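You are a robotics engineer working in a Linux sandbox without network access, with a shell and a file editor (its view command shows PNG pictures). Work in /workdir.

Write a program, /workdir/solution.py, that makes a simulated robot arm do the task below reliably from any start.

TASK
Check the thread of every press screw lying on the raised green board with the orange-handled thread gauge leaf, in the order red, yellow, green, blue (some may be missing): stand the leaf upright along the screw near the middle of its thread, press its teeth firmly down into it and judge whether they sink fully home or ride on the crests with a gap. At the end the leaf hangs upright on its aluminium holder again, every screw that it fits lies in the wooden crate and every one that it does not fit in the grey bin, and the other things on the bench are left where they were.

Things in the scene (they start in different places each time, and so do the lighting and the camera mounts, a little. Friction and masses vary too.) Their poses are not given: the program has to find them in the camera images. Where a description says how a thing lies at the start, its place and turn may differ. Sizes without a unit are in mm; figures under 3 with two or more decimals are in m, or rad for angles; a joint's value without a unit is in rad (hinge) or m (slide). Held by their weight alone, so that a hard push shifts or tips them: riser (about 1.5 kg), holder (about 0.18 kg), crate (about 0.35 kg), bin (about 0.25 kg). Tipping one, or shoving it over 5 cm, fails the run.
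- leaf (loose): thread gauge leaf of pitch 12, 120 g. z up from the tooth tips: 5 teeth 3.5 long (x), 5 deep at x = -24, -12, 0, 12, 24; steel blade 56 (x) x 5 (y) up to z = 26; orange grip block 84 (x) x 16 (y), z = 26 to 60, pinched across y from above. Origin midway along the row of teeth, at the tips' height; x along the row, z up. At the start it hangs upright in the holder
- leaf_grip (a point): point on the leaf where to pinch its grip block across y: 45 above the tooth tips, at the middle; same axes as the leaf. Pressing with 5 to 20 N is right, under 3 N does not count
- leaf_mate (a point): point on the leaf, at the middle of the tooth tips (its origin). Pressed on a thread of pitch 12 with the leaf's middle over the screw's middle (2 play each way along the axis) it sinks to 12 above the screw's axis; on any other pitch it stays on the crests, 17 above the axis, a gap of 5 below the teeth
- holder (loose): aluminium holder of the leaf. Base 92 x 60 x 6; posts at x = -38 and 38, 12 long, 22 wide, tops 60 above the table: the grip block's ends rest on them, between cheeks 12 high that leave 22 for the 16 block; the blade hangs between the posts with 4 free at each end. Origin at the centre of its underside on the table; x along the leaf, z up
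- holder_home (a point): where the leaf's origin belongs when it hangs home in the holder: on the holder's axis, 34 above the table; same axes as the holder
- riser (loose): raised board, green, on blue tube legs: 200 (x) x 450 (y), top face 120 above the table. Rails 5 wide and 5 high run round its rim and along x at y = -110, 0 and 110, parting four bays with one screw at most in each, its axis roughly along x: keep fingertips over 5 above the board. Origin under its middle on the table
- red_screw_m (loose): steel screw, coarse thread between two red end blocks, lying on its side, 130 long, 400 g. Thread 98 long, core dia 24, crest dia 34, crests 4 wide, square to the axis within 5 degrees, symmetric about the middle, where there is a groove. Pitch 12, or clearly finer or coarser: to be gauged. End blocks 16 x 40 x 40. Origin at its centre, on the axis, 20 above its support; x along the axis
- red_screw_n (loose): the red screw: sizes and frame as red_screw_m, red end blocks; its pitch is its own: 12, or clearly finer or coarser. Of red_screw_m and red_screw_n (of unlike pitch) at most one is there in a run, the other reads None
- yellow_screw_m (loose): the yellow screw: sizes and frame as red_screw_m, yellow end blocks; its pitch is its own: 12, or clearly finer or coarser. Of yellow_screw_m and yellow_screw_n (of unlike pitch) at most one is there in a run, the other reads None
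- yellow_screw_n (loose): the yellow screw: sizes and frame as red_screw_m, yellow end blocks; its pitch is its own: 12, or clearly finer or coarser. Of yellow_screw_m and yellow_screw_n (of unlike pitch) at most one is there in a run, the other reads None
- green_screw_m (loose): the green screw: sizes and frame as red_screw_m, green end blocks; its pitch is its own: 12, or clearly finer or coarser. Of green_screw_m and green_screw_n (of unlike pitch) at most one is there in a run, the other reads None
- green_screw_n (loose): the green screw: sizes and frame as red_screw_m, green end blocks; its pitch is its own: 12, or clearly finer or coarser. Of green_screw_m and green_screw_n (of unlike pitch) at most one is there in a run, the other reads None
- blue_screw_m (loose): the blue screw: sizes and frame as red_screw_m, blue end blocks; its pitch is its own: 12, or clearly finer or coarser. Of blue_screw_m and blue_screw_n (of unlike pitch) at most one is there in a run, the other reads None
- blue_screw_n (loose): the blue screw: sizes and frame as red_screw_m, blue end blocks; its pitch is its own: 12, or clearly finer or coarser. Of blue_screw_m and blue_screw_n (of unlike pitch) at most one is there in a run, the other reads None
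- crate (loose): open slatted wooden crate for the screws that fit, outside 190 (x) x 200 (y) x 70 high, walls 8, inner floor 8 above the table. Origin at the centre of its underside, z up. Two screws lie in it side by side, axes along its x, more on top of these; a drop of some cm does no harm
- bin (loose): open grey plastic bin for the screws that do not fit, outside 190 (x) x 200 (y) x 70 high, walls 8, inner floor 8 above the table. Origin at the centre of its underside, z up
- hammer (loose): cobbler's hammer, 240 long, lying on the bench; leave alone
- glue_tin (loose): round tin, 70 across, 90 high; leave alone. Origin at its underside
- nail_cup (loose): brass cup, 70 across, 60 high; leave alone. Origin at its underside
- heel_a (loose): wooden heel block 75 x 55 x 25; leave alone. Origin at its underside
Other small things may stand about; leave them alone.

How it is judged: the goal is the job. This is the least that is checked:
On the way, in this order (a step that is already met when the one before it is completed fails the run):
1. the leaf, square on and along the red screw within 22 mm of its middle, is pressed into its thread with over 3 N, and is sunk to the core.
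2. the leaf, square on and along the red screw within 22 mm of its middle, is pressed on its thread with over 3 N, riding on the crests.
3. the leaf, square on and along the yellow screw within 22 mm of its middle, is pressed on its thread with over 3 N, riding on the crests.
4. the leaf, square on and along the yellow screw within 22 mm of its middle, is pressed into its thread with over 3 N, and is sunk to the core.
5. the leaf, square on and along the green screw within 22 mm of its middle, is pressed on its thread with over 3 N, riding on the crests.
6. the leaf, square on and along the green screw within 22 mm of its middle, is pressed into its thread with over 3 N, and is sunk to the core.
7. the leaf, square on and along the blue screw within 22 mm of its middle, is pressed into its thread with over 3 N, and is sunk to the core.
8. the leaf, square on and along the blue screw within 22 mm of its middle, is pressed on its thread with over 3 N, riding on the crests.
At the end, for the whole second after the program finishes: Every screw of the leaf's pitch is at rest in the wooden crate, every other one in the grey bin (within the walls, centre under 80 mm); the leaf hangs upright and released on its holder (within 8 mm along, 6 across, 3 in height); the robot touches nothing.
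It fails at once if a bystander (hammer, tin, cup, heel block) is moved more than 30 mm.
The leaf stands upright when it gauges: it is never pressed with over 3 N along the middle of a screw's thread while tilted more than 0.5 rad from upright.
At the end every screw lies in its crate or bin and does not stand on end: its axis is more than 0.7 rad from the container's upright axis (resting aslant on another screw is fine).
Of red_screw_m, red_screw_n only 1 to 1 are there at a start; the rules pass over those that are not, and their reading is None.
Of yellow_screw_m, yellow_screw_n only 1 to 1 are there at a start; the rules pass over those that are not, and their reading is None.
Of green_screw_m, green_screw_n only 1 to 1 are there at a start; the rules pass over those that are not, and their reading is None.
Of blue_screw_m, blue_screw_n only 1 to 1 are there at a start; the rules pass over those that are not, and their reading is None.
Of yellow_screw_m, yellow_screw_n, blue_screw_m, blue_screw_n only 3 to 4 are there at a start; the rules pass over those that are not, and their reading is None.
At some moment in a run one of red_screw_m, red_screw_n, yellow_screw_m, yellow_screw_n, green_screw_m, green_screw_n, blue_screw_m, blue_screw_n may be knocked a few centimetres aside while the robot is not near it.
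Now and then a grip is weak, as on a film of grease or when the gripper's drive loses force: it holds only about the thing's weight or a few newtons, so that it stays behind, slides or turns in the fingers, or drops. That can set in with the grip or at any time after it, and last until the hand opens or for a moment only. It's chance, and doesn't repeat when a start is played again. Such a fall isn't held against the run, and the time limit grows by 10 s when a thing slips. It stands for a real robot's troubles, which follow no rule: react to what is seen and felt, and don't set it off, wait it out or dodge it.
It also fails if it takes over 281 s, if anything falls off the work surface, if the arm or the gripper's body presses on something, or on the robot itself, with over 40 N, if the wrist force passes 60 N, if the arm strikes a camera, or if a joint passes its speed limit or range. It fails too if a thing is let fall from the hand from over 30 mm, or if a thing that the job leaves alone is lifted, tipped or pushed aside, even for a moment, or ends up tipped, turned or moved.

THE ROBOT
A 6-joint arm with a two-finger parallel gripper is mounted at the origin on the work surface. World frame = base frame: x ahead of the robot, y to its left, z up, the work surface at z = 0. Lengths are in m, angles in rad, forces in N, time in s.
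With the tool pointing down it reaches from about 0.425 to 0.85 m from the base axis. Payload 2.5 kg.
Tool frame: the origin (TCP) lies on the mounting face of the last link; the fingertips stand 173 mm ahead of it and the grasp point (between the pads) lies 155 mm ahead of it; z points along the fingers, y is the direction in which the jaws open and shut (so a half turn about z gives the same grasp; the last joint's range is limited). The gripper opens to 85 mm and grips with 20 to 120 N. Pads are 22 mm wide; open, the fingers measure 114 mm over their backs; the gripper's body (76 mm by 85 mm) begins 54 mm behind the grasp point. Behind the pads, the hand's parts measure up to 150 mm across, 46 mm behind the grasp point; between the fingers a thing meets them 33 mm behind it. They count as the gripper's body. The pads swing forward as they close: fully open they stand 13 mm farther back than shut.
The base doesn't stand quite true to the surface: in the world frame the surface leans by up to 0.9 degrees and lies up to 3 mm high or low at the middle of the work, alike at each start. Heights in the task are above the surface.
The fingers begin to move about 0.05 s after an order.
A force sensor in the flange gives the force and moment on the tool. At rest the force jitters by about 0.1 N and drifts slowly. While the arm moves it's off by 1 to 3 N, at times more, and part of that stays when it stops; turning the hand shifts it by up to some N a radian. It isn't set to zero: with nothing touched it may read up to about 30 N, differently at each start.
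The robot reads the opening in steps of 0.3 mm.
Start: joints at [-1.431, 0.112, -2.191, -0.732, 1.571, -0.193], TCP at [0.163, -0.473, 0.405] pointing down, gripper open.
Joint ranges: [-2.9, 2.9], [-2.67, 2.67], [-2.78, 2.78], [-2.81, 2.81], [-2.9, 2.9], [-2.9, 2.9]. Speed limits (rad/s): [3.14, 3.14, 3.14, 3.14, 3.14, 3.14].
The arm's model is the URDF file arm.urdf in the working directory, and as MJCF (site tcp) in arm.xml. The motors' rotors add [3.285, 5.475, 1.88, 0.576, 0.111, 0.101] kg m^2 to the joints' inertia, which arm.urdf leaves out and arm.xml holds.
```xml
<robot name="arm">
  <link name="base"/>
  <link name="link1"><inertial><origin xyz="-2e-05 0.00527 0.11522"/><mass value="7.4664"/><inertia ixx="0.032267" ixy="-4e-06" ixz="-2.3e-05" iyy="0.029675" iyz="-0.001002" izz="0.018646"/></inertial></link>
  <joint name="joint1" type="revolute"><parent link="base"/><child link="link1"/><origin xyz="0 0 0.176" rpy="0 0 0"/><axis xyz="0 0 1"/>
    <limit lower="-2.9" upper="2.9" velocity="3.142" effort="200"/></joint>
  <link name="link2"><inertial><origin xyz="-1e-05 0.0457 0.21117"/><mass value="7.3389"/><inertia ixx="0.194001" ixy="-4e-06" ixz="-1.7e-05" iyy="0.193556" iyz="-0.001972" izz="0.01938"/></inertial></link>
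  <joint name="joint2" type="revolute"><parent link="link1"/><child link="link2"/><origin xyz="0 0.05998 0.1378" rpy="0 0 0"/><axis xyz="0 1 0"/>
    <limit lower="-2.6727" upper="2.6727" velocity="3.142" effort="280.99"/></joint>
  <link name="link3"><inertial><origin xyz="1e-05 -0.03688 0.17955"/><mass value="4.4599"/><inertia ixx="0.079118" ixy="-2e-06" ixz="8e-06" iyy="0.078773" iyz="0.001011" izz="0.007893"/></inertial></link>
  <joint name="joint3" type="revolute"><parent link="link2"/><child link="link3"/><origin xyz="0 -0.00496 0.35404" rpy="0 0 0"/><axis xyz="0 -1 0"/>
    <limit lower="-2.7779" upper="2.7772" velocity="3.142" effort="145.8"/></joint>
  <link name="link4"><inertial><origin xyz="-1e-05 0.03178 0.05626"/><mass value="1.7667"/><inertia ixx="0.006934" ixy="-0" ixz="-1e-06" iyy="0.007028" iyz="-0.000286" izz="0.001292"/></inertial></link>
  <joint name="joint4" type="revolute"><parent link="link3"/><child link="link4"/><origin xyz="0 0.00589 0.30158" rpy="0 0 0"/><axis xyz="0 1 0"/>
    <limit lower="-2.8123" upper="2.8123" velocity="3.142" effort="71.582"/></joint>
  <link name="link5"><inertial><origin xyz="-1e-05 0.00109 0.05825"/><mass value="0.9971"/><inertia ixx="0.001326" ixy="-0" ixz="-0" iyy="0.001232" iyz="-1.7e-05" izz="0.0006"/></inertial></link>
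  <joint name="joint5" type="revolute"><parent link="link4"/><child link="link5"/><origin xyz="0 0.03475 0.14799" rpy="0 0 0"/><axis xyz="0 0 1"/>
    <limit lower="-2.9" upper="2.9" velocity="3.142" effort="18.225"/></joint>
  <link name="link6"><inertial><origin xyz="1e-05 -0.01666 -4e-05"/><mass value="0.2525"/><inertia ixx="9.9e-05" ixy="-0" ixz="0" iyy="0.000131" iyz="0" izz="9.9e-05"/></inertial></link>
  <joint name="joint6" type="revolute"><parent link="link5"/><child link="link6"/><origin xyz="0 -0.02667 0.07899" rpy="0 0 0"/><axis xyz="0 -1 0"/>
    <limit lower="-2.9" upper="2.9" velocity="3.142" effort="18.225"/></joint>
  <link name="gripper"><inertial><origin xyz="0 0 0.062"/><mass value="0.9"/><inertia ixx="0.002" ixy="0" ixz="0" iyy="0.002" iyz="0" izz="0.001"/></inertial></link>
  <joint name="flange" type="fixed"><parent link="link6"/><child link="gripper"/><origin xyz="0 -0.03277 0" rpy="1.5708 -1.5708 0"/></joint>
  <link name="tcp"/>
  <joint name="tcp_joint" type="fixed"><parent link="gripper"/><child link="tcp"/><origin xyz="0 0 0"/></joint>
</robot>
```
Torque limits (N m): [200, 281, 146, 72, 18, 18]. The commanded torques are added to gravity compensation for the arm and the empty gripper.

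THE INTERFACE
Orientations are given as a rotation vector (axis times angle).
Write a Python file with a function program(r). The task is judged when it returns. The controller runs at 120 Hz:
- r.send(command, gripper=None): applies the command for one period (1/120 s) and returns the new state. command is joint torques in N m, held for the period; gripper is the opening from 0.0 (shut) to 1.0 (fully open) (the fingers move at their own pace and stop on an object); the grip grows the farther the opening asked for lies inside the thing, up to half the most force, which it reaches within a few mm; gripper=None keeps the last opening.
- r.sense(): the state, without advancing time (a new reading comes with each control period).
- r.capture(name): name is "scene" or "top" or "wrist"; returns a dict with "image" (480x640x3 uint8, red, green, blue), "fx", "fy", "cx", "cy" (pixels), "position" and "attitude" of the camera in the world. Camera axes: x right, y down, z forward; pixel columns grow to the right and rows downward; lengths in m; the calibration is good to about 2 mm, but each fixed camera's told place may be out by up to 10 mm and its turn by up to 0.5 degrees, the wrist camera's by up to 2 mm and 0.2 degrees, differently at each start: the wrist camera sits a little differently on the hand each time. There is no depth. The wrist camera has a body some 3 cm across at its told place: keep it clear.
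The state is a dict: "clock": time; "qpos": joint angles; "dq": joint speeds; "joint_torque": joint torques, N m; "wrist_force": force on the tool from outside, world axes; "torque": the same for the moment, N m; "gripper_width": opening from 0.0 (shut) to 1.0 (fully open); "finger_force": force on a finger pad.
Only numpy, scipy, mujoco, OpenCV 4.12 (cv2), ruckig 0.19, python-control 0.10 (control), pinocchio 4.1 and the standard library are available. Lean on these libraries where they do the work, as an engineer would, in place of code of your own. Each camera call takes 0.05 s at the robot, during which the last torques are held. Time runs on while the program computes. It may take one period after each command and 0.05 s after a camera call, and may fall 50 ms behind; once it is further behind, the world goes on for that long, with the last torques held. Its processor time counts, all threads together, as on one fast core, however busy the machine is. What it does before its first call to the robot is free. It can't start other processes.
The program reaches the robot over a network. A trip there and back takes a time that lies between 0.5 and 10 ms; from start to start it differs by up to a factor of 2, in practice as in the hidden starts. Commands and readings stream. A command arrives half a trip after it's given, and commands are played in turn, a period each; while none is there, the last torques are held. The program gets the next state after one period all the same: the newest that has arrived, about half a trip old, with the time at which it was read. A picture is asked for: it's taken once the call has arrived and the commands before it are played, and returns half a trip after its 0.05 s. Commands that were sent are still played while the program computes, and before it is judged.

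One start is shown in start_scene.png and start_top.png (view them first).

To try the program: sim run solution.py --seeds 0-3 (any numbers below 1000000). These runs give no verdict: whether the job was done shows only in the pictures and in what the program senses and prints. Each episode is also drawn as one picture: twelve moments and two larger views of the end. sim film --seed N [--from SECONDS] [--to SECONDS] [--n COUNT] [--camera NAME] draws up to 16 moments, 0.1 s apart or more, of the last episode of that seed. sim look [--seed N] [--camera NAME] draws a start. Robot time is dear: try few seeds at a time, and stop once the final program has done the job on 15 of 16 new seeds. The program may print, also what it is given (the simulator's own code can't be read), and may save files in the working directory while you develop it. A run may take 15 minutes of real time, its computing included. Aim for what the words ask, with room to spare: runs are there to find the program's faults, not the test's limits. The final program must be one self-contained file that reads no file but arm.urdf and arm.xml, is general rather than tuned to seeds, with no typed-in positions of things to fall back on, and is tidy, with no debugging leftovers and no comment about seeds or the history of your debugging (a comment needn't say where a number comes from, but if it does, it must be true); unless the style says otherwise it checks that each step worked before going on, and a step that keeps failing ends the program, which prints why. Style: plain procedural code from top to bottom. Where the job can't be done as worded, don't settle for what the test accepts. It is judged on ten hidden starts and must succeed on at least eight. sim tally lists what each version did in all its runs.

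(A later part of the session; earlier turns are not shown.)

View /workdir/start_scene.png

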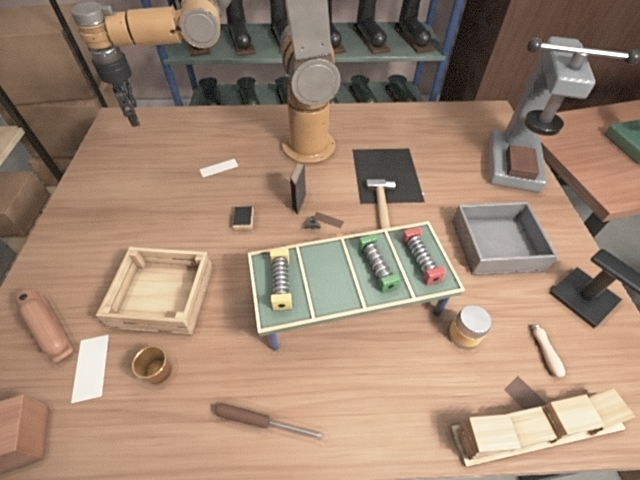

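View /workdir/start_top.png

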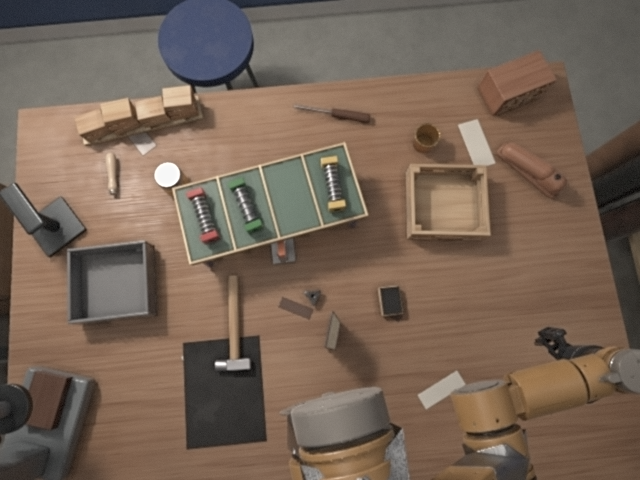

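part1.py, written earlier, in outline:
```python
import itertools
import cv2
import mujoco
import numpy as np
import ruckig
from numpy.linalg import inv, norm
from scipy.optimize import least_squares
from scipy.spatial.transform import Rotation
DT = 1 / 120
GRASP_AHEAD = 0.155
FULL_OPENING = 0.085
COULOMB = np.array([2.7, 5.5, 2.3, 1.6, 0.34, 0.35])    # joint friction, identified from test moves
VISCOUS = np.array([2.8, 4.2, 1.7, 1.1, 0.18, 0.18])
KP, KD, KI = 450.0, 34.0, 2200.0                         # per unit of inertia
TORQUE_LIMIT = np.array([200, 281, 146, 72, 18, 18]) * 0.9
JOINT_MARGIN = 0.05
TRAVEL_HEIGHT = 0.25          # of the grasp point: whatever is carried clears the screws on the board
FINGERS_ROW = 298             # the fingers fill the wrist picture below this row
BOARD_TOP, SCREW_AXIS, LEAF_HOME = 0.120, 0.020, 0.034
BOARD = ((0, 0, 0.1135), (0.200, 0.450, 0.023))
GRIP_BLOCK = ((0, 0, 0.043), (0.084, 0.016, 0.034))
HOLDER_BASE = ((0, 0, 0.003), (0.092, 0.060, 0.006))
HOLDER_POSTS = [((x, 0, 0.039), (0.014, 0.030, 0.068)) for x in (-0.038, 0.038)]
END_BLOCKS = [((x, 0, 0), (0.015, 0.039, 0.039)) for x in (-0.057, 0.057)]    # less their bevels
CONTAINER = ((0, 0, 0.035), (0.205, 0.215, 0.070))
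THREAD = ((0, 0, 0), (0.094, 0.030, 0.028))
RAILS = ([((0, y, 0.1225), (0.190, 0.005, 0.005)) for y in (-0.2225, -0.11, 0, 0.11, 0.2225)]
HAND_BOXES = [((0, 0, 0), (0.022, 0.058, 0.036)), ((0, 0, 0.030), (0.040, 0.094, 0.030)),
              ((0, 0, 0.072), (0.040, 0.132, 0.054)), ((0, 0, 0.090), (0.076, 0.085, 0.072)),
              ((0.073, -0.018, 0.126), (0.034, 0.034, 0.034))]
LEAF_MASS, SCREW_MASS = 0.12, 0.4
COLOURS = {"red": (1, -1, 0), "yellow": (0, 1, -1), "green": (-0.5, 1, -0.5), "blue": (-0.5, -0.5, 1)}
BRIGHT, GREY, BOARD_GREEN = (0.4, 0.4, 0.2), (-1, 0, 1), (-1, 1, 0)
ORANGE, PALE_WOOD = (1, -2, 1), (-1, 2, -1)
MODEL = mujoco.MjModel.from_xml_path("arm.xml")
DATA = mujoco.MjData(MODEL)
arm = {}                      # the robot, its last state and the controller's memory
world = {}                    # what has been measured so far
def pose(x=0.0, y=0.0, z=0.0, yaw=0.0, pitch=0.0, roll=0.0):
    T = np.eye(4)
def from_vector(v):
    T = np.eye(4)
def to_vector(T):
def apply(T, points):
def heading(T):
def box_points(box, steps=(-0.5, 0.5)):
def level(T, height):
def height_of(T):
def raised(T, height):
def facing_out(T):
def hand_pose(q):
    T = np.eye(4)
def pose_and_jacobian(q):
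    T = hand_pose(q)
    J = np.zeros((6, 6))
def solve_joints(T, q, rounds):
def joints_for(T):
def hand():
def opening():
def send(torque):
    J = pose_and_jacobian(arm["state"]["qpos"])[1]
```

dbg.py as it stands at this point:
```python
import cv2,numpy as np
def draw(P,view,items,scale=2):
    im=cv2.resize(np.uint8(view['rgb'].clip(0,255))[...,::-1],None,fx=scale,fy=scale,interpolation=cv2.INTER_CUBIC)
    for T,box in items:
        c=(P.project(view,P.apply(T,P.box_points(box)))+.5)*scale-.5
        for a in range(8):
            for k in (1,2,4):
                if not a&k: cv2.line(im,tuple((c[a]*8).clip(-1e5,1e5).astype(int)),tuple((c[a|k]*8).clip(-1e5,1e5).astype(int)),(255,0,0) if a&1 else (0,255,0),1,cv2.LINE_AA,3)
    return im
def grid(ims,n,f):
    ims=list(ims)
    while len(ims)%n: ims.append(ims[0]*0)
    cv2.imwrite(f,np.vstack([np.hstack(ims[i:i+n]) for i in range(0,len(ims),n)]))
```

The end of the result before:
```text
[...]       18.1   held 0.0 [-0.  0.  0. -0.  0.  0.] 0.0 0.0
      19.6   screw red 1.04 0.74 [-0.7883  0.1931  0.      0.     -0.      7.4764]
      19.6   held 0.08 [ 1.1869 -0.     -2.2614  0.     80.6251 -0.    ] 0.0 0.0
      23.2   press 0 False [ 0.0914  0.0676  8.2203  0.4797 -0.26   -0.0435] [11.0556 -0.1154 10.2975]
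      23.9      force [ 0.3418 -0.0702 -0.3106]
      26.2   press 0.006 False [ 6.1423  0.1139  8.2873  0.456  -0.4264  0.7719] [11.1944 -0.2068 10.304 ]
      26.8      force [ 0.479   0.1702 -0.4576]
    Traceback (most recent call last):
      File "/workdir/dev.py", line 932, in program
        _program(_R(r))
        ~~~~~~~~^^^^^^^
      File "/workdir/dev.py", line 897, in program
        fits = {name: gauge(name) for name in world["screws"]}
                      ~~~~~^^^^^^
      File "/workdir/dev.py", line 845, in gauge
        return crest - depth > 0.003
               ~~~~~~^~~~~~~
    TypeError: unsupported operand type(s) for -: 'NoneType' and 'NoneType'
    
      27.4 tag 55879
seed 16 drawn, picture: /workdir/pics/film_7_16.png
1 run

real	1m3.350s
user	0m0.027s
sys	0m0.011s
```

```bash
cd /workdir; cat > plot.py <<'E'
import pickle,sys,numpy as np,cv2
import matplotlib; matplotlib.use('Agg'); import matplotlib.pyplot as pl
import part1 as P
from dbg import grid
c,L=pickle.load(open(f'd/r_{sys.argv[1]}.pkl','rb')); a,b=map(float,sys.argv[2:4])
L=L[(L[:,0]>a)&(L[:,0]<b)]
H=np.array([P.hand_pose(q)[:3,3] for q in L[:,1:7]]);T=np.array([P.hand_pose(q)[:3,3] for q in L[:,7:13]])
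f,ax=pl.subplots(5,1,figsize=(16,12),sharex=True)
ax[0].plot(L[:,0],H[:,2]);ax[1].plot(L[2:,0],1000*(H[2:]-T[:-2]).clip(-.003,.003));ax[2].plot(L[:,0],L[:,13:16]-L[0,13:16]);ax[3].plot(L[:,0],L[:,[19,21]]*85);ax[4].plot(L[:,0],L[:,20])
for x in ax:x.grid()
pl.savefig('m1.png',bbox_inches='tight')
ims=[]
for x in c:
    if a<x['t']<b:
        im=x['image'][...,::-1].copy();cv2.putText(im,f"{x['t']:.1f}",(5,20),0,.7,(255,0,0),2);ims.append(im)
if ims:grid(ims[:12],3,'m2.png')
E
python3 plot.py 55879 0 20
```

View /workdir/m1.png

View /workdir/m2.png

View /workdir/pics/film_7_16.png

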